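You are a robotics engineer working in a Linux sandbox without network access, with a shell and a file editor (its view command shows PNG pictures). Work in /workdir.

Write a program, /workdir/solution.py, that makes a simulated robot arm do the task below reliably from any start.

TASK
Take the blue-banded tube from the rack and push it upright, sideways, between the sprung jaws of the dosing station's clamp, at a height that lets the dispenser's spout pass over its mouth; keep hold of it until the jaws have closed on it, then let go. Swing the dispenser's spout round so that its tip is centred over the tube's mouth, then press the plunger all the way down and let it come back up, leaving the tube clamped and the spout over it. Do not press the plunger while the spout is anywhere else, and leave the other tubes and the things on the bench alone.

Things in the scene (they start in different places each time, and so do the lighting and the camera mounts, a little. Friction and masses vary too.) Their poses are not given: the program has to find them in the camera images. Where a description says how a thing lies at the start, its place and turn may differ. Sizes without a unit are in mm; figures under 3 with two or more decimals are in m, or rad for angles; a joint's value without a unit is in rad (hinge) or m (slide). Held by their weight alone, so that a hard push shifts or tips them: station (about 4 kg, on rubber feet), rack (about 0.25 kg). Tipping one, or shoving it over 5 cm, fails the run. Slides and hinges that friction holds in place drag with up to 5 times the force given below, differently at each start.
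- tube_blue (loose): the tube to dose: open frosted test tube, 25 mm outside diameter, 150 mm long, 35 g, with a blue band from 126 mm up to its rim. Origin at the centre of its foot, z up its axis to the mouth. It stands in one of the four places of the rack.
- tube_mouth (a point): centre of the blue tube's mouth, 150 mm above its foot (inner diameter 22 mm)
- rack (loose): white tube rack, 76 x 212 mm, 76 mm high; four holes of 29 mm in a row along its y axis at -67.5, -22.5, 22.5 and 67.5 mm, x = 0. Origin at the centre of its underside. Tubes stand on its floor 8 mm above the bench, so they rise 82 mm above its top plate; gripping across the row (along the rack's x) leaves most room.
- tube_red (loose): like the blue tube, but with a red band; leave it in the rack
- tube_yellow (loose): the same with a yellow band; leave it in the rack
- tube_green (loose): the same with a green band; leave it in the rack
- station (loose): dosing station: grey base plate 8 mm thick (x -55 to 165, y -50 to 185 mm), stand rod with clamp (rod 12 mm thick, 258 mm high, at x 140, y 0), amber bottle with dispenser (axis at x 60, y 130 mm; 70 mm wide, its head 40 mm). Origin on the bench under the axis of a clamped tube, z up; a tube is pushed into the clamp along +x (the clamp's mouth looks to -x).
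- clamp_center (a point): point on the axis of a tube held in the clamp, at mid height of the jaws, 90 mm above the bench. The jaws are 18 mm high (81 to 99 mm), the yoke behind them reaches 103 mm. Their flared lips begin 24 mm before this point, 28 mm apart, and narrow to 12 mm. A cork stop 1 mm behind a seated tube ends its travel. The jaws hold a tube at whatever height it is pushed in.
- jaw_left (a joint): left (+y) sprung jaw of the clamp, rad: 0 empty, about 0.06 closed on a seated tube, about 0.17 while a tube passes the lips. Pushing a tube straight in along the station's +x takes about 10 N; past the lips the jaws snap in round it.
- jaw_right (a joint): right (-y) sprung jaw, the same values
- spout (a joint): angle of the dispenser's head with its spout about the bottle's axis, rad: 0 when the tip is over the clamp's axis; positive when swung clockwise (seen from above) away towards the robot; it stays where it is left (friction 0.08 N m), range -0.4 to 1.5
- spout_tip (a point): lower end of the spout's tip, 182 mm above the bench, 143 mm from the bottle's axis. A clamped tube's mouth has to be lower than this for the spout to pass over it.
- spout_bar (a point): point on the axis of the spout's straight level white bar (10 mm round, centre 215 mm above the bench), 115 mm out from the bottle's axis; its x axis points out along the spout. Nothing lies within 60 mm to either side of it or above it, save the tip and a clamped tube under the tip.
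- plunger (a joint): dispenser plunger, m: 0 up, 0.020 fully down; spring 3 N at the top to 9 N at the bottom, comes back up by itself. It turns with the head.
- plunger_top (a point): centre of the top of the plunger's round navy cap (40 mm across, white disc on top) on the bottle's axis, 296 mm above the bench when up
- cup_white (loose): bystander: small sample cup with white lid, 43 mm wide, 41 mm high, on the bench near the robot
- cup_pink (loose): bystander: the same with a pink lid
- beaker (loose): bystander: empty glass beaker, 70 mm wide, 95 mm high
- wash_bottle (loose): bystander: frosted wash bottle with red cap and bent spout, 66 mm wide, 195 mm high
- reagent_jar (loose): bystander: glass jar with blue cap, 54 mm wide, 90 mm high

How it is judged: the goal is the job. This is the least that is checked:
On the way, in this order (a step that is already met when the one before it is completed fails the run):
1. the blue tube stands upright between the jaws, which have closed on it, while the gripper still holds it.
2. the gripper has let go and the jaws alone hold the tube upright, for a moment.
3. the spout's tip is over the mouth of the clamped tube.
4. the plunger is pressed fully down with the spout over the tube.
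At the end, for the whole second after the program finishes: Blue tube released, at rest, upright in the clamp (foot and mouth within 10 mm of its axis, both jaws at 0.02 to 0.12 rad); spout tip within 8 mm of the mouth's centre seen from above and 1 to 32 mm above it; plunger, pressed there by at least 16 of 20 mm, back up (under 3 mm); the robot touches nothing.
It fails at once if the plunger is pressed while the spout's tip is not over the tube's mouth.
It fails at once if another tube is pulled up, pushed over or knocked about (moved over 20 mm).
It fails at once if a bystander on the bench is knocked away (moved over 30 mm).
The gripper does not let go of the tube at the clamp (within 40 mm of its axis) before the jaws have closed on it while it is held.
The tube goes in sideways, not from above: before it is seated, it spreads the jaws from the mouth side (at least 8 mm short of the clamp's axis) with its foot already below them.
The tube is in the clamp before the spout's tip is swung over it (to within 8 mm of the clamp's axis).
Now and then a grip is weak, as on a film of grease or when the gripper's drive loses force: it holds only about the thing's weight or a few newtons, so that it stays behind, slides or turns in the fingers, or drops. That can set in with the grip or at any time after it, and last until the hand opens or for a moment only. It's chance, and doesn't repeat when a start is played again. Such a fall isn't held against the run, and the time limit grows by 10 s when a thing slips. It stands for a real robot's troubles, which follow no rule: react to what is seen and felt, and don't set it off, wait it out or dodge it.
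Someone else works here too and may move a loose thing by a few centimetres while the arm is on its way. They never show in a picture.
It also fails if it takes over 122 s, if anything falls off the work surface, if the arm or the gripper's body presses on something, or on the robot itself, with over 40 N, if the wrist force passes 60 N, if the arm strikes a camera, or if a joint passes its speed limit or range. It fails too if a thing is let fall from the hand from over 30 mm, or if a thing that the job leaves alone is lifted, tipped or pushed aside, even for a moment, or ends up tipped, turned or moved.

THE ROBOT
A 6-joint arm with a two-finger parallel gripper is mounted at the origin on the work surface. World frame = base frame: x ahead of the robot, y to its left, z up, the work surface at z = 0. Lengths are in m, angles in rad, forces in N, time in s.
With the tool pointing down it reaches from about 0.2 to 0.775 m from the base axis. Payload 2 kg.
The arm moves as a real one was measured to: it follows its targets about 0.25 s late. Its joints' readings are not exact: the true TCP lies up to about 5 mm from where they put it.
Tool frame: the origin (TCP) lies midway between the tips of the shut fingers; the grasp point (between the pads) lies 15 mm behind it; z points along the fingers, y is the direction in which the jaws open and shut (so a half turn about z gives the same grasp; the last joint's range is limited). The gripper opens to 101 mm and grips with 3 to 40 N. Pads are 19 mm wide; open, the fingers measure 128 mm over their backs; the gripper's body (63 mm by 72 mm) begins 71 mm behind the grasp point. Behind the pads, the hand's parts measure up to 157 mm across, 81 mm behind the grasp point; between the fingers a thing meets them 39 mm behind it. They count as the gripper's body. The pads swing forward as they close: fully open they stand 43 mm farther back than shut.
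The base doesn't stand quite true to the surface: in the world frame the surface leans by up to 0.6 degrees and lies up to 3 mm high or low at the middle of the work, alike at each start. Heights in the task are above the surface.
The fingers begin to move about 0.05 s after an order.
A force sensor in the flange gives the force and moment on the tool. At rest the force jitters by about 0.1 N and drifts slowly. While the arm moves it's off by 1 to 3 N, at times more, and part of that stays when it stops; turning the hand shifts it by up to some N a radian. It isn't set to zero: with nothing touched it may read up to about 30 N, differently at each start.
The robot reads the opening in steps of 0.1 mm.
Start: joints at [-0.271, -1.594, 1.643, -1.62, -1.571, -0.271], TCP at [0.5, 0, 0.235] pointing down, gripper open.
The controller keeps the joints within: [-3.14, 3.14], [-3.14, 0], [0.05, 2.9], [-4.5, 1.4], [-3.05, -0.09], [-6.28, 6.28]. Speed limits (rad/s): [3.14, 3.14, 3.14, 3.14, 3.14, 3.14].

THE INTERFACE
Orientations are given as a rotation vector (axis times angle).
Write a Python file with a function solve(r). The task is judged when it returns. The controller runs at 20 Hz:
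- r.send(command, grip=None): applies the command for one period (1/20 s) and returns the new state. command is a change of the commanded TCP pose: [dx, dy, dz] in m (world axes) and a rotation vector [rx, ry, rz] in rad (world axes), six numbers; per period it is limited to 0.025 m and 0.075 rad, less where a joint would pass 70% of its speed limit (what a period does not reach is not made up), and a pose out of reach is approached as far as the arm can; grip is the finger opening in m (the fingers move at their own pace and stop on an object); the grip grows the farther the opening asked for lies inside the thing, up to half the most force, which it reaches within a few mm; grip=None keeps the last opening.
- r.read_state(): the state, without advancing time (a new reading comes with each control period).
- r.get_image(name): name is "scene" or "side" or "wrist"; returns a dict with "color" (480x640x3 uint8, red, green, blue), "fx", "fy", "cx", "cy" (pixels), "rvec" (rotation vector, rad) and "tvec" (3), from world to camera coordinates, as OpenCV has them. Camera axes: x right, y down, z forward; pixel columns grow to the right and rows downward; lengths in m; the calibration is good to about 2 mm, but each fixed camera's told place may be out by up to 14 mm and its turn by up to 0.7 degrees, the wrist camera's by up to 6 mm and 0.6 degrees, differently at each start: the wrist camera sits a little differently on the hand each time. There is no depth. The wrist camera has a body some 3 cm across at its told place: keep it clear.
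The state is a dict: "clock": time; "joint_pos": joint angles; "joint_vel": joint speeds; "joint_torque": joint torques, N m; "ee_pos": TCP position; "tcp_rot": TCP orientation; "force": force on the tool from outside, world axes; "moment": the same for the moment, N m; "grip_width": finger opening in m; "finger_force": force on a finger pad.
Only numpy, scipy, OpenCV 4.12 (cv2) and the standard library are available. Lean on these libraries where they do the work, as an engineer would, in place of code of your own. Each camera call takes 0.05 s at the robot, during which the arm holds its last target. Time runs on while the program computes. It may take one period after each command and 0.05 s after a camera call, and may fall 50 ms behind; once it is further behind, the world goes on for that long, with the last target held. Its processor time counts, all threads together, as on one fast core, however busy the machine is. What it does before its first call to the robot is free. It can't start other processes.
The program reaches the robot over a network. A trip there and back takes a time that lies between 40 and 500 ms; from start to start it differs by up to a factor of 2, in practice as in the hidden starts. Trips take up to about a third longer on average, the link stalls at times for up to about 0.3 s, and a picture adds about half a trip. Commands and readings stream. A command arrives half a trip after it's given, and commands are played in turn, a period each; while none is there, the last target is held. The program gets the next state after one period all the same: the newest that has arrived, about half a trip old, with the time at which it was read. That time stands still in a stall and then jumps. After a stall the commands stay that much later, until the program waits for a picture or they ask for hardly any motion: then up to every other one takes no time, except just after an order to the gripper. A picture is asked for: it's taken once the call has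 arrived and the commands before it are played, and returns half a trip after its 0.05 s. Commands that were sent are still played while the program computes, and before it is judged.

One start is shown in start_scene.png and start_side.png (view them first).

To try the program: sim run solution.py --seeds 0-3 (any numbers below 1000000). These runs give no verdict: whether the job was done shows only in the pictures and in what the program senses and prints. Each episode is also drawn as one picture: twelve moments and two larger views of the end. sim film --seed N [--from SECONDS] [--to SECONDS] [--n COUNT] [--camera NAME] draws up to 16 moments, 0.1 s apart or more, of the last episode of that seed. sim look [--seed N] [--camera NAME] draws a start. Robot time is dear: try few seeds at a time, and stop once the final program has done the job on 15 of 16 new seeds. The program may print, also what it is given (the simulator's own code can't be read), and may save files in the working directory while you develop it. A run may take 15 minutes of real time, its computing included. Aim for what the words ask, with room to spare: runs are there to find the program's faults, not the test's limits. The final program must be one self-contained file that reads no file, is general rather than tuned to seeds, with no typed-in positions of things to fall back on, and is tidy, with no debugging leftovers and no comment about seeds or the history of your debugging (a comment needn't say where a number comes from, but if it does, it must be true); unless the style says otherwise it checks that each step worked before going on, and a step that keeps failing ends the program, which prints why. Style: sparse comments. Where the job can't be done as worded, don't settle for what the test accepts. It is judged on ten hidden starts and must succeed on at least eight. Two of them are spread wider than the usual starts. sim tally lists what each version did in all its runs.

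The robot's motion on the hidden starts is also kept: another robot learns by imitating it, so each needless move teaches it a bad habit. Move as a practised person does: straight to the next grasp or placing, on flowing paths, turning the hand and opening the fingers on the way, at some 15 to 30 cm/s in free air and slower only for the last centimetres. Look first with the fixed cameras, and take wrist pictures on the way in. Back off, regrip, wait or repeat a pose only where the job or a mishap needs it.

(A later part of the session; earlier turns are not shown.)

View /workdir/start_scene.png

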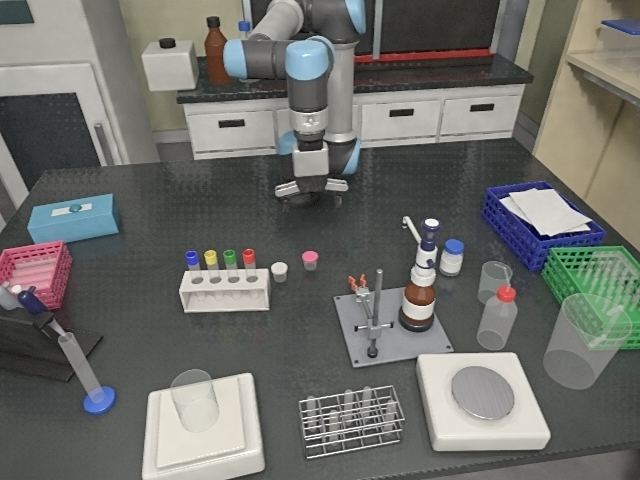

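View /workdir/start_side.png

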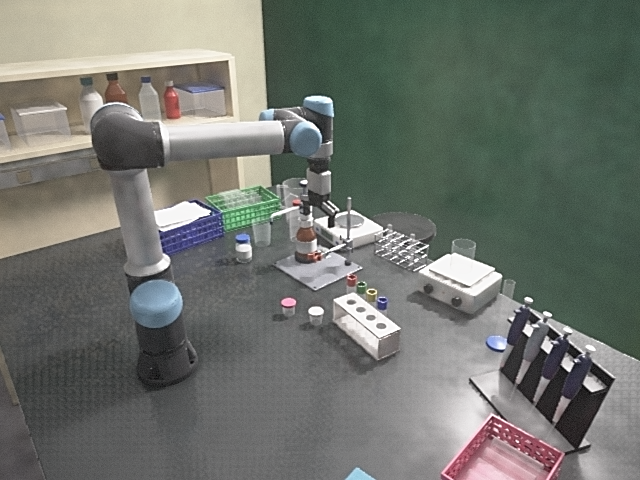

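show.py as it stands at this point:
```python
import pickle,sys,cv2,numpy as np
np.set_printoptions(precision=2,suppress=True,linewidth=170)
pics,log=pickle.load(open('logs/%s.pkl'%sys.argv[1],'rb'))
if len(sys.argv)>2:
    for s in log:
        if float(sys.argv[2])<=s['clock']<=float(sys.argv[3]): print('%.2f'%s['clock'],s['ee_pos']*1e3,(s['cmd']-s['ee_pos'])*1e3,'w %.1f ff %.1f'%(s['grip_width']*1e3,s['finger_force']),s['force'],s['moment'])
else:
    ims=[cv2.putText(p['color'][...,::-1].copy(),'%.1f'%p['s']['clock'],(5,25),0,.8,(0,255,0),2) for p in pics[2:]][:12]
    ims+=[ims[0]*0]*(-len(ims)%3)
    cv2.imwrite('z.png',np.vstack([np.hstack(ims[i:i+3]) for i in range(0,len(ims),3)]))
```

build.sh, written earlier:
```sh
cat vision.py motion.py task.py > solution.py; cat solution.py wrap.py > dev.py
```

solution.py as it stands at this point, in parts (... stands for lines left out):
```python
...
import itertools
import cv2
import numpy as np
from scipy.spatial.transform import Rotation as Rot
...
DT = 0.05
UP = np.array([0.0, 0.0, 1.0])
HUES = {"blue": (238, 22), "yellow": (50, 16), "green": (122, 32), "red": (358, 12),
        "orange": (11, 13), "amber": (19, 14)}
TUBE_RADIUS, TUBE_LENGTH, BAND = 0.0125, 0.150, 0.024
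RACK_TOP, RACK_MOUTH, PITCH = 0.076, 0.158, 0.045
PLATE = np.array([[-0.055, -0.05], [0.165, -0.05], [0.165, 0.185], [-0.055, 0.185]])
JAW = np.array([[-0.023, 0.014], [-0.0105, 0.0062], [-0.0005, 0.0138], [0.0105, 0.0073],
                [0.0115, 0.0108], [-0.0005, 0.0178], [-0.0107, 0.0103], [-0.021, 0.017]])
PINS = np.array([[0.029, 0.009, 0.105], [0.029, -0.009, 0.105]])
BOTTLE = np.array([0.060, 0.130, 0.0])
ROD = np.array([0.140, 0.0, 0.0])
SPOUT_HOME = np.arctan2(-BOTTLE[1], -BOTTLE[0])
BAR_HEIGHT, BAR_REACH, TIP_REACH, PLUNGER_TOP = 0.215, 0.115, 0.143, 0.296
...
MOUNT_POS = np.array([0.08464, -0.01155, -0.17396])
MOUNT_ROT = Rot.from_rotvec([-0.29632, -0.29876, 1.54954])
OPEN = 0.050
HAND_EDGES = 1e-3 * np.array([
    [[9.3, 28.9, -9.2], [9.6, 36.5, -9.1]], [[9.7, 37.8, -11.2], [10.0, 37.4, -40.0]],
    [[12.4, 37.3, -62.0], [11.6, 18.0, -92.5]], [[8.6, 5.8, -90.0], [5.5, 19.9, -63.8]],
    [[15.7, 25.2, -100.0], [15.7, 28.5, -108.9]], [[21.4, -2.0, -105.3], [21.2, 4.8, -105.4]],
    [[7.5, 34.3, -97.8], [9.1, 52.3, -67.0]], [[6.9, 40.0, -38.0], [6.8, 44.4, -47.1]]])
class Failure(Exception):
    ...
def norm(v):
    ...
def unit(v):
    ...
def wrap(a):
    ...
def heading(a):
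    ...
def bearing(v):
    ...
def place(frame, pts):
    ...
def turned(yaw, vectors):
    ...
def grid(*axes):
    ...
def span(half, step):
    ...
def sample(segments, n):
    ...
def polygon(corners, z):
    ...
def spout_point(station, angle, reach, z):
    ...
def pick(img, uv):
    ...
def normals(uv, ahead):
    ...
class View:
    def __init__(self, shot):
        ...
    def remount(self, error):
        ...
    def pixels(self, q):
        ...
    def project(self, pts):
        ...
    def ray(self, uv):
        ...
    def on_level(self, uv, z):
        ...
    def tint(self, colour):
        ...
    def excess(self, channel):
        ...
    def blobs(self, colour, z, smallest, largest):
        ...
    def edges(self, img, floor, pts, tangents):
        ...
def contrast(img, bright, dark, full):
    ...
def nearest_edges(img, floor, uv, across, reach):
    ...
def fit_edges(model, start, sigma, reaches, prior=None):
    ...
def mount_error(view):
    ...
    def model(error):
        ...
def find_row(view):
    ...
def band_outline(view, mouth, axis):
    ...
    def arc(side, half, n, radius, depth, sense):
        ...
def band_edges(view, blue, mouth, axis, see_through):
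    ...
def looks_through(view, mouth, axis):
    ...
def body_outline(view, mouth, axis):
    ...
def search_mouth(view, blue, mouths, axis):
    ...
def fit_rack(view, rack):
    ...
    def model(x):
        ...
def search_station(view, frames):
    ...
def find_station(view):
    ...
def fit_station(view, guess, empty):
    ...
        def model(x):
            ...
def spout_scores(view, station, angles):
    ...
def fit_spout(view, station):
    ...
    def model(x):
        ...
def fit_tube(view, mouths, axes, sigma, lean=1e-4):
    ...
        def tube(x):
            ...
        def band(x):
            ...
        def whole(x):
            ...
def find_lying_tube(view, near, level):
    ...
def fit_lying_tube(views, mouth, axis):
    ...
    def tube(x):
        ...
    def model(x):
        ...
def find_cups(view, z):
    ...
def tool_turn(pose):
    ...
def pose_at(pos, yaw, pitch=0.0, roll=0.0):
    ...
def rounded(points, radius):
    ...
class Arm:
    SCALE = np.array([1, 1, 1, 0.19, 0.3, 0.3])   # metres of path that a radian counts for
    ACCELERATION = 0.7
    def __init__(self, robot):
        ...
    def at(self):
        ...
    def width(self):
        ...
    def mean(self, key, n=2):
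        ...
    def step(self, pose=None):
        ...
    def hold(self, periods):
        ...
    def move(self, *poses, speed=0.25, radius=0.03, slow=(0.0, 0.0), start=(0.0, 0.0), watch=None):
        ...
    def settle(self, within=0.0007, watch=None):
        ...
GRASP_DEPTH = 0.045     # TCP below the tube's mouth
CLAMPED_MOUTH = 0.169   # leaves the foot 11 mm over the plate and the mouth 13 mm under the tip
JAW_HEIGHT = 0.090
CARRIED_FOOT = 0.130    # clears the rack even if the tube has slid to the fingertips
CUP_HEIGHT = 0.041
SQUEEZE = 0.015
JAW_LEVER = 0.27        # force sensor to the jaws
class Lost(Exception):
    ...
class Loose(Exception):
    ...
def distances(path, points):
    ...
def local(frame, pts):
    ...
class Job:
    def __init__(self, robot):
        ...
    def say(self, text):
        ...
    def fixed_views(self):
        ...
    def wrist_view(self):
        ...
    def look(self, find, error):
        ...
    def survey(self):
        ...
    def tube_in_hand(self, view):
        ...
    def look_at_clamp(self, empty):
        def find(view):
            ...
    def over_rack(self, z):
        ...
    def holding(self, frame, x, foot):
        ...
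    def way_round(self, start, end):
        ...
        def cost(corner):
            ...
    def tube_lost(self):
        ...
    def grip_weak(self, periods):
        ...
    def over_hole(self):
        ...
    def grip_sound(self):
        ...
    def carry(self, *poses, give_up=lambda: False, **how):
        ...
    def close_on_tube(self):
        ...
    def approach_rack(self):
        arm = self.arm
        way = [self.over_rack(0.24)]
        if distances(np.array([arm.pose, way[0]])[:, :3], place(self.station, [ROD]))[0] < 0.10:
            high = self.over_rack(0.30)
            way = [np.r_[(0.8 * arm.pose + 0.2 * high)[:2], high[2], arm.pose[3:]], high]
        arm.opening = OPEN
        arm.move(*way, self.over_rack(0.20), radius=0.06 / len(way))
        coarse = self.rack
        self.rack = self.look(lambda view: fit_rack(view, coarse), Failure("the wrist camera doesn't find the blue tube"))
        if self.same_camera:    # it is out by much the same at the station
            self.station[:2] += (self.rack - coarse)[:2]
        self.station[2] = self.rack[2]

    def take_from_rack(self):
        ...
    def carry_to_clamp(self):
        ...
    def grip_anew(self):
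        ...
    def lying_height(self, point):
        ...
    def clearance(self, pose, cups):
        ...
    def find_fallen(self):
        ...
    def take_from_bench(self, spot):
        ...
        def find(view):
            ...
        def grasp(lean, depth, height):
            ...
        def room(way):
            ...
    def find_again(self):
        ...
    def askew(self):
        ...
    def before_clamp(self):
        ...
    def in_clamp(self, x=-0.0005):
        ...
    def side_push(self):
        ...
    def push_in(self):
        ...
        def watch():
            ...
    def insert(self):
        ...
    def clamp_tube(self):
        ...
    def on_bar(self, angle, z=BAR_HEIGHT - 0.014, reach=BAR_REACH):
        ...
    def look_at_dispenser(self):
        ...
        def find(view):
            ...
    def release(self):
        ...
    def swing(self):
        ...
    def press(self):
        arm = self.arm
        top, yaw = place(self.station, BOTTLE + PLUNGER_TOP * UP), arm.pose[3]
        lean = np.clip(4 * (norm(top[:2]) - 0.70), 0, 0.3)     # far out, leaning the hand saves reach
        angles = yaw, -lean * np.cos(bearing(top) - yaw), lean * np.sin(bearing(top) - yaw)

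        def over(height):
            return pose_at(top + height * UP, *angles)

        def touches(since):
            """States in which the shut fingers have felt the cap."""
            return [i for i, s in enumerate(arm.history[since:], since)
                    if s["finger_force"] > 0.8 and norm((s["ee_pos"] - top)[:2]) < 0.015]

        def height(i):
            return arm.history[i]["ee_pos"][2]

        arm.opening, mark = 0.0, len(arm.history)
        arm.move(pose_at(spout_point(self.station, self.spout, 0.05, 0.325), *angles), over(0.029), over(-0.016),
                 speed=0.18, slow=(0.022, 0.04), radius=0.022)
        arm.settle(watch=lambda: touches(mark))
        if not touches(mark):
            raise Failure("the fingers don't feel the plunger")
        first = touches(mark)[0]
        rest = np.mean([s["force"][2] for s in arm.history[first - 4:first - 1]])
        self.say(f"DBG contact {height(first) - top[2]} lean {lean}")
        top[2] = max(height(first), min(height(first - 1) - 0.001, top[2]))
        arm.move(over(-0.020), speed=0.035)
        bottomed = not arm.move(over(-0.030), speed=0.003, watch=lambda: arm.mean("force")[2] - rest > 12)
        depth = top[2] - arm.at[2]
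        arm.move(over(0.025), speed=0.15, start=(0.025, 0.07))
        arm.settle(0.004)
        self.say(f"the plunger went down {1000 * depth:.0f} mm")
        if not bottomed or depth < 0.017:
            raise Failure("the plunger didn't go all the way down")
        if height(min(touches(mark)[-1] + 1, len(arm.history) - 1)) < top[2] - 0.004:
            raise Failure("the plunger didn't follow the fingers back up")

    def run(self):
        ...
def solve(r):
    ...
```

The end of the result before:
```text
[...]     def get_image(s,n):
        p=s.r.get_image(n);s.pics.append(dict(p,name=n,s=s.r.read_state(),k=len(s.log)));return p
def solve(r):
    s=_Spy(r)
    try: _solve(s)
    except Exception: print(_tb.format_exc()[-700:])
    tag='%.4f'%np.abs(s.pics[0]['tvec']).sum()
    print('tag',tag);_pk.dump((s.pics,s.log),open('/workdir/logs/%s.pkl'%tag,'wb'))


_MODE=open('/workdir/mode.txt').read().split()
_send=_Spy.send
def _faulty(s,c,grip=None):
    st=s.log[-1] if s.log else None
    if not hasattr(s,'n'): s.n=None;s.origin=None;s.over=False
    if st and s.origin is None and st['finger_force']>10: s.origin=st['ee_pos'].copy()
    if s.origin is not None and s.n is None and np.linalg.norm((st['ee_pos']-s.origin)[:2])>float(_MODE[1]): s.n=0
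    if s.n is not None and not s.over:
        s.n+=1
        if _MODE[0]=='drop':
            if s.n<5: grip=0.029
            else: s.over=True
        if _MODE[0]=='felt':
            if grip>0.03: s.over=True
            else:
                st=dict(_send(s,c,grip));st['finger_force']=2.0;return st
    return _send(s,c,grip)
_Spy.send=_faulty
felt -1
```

```bash
cd /workdir && sh build.sh && sim run dev.py --seeds 40-43 | grep -v drawn | sed 's/array//g;s/peaks (.*limit)://'
```

```text
seed 40: ran (24.01 s, 0.28 s of it while the program computed)
   {'wrist_N': 20.19, 'joint_speed': 0.43}
  printed:
      4.7 s  DBG rack [ 0.4507 -0.3942  0.0066 -0.3235] [-0.0015  0.0012  0.158 ]
      9.3 s  DBG [ 0.5428 -0.0156  0.0087 -0.7197] held (([-0.0003,  0.0003, -0.0474]), ([-0.0032, -0.    , -1.    ])) ff 17.7
     11.1 s  DBG push [-8.0616 -0.2055] [3.1602 2.627 ] [3.1602 0.7067]
     11.6 s  DBG [ 0.5422 -0.0169  0.0085 -0.7167] held (([-0.0004,  0.0004, -0.0468]), ([ 0.0173, -0.    , -0.9998])) ff 18.0
     11.6 s  DBG at -0.0015 0.0033 0.1687 [-0.012  -0.013   0.9998] [1.6345 1.1227]
     13.5 s  DBG [ 0.5418 -0.0142  0.0085 -0.7263] 0.978987033249558 [ 0.0038 -0.0015  0.1633]
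     17.3 s  DBG [ 0.5433 -0.0159  0.0085 -0.7199] 0.016515056238775715 [-0.0014  0.0016  0.1731]
     17.3 s  the tip is 0.8 mm from the mouth's centre
     19.2 s  DBG contact -0.002281664704047004 lean 0.0
     22.5 s  the plunger went down 22 mm
     22.5 s  done
    tag 1.7870
seed 41: ran (25.26 s, 0.33 s of it while the program computed)
   {'wrist_N': 24.12, 'joint_speed': 0.42}; upsets: ['station was moved 15 mm at 2.1 s']
  printed:
      4.5 s  DBG rack [ 0.5018 -0.266   0.0068  0.2606] [-0.0006  0.0005  0.1581]
      8.9 s  DBG [ 0.5697 -0.0038  0.0069  0.3512] held (([-0.0006,  0.0005, -0.045 ]), ([-0.0067,  0.    , -1.    ])) ff 17.7
     10.9 s  DBG push [-8.6044 -0.1569] [2.6584 2.6848] [2.6584 0.8977]
     11.5 s  DBG [ 0.57   -0.0045  0.0068  0.3518] held (([-0.001 ,  0.0004, -0.0441]), ([ 0.0086,  0.    , -1.    ])) ff 18.1
     11.5 s  DBG at -0.0014 0.0025 0.1680 [ 0.0039 -0.0083  1.    ] [-0.7448  1.6466]
     13.8 s  DBG [ 0.5697 -0.0032  0.0067  0.3488] 1.2359554449067858 [ 0.0029 -0.0035  0.1653]
     18.0 s  DBG [ 0.5695 -0.0035  0.0067  0.3503] -0.0002941067912982157 [-0.0005  0.0019  0.1721]
     18.0 s  the tip is 1.9 mm from the mouth's centre
     20.3 s  DBG contact -0.0014086026539604224 lean 0.0
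     23.6 s  the plunger went down 21 mm
     23.6 s  done
    tag 1.7669
seed 42: ran (23.69 s, 0.29 s of it while the program computed)
   {'wrist_N': 20.23, 'joint_speed': 0.43}
  printed:
      4.8 s  DBG rack [ 0.4262 -0.4462  0.0085  0.1237] [-0.0007  0.0012  0.1573]
      9.7 s  DBG [0.501  0.0535 0.0074 0.1223] held (([-0.0005,  0.0003, -0.0456]), ([-0.009,  0.   , -1.   ])) ff 17.7
     11.5 s  DBG push [-8.0796 -0.18  ] [2.8859 2.7606] [2.8859 1.1146]
     11.9 s  DBG [0.501  0.0528 0.0072 0.1239] held (([-0.0013,  0.0003, -0.044 ]), ([ 0.0212,  0.    , -0.9998])) ff 18.1
     11.9 s  DBG at -0.0012 0.0041 0.1675 [ 0.0031 -0.0215  0.9998] [-0.2297  1.9264]
     14.0 s  DBG [0.5003 0.0546 0.0071 0.1232] 0.9639135851658016 [ 0.0014 -0.0012  0.1689]
     17.8 s  DBG [0.5009 0.0538 0.0071 0.1221] 0.00029648677526189325 [-0.0005  0.0025  0.1668]
     17.8 s  the tip is 2.3 mm from the mouth's centre
     19.7 s  DBG contact -0.002965226849088509 lean 0.0
     22.2 s  the plunger went down 20 mm
     22.2 s  done
    tag 1.7947
seed 43: ran (25.37 s, 0.2 s of it while the program computed)
   {'wrist_N': 22.41, 'joint_speed': 0.42}
  printed:
      5.1 s  DBG rack [ 0.4891 -0.4015  0.0077 -0.4412] [-0.0015  0.001   0.1575]
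      9.7 s  DBG [ 0.5683 -0.1011  0.0077 -0.0276] held (([-0.0005,  0.0005, -0.0464]), ([-0.0006,  0.    , -1.    ])) ff 17.7
     11.7 s  DBG push [-8.5872 -0.1671] [3.1067 2.667 ] [3.1067 0.7754]
     12.3 s  DBG [ 0.568  -0.1019  0.0076 -0.0256] held (([-0.0005,  0.0006, -0.0459]), ([ 0.0226,  0.    , -0.9997])) ff 18.0
     12.3 s  DBG at -0.0013 0.0028 0.1684 [ 0.0003 -0.0232  0.9997] [-0.3255  1.6625]
     14.4 s  DBG [ 0.5672 -0.1006  0.0076 -0.0351] 1.1135660649766204 [ 0.0035 -0.0021  0.1638]
     18.5 s  DBG [ 0.5683 -0.1006  0.0077 -0.0297] 0.025188631417442774 [-0.001   0.003   0.1629]
     18.5 s  the tip is 2.6 mm from the mouth's centre
     20.7 s  DBG contact -0.001962134727901188 lean 0.0
     23.7 s  the plunger went down 21 mm
     23.7 s  done
    tag 1.7642
4 run
```

```bash
cd /workdir && sed 's/norm(top\[:2\]) - 0.70/norm(top[:2]) - 0.50/; s/\[ROD\]))\[0\] < 0.10/[ROD]))[0] < 0.50/' dev.py > devl.py && sim run devl.py --seeds 44 | grep -v drawn | sed 's/array//g;s/peaks (.*limit)://'; echo "drop 0.08" > mode.txt; sim run devf.py --seeds 30,45 | sed 's/array//g;s/peaks (.*limit)://'
```

```text
seed 44: ran (24.44 s, 0.15 s of it while the program computed)
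   {'wrist_N': 20.63, 'joint_speed': 0.42}
  printed:
      4.9 s  DBG rack [ 0.5542 -0.2636  0.0046 -0.2004] [-0.0006  0.0006  0.158 ]
      9.0 s  DBG [ 0.5983 -0.0285  0.0062  0.297 ] held (([ 0.0007,  0.0003, -0.0482]), ([-0.0018, -0.    , -1.    ])) ff 17.7
     10.9 s  DBG push [-7.7302 -0.0965] [3.1688 2.3932] [3.1688 0.5692]
     11.4 s  DBG [ 0.5982 -0.0294  0.006   0.2994] held (([ 0.0007,  0.0002, -0.0476]), ([ 0.0112,  0.    , -0.9999])) ff 18.0
     11.4 s  DBG at -0.0010 0.0022 0.1684 [ 0.0045 -0.0111  0.9999] [-0.452   1.5474]
     13.7 s  DBG [ 0.5975 -0.0283  0.0061  0.2883] 1.210994932795983 [ 0.0041 -0.004   0.1627]
     17.8 s  DBG [ 0.5983 -0.0279  0.0061  0.2957] 0.009829841033366492 [-0.001   0.0018  0.1698]
     17.8 s  the tip is 1.1 mm from the mouth's centre
     20.2 s  DBG contact 0.0030578343003895836 lean 0.3
     22.8 s  the plunger went down 20 mm
     22.8 s  done
    tag 1.7424
1 run
seed 30: ran (11.35 s, 0.32 s of it while the program computed)
   {'wrist_N': 2.5, 'joint_speed': 0.23}
  printed:
      3.9 s  DBG rack [ 0.6584 -0.2201  0.0067  0.284 ] [-0.0013  0.0016  0.1571]
      6.9 s  the tube left the fingers
      9.5 s  DBG lying (([0.381 , 0.0148, 0.0192]), ([-0.8037,  0.5951, -0.    ])) -0.004392665785200964 [0.55  0.038] [[0.4012 0.0407 0.0477]
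     [0.6994 0.3648 0.0477]]
      9.5 s  stopped: the fallen tube lies where the hand can't take it
    tag 1.7649
seed 45: ran (13.52 s, 0.32 s of it while the program computed)
   {'wrist_N': 2.18, 'joint_speed': 0.23}
  printed:
      4.8 s  DBG rack [ 0.6    -0.2966  0.0067 -0.0057] [-0.0009  0.0006  0.1578]
      8.3 s  the tube left the fingers
     11.4 s  DBG lying (([0.5469, 0.0588, 0.0192]), ([0.2443, 0.9697, 0.    ])) -0.039004536691033785 [0.55  0.038] [[ 0.4077 -0.005   0.0477]
     [ 0.4463 -0.0232  0.0477]
     [ 0.6949  0.3513  0.0477]]
     11.4 s  stopped: the fallen tube lies where the hand can't take it
    tag 1.7385
seed 30 drawn, picture: /workdir/pics/film_67_30.png
seed 45 drawn, picture: /workdir/pics/film_67_45.png
2 run
```

View /workdir/pics/film_67_45.png

```bash
cd /workdir && python3 show.py 1.7385
```

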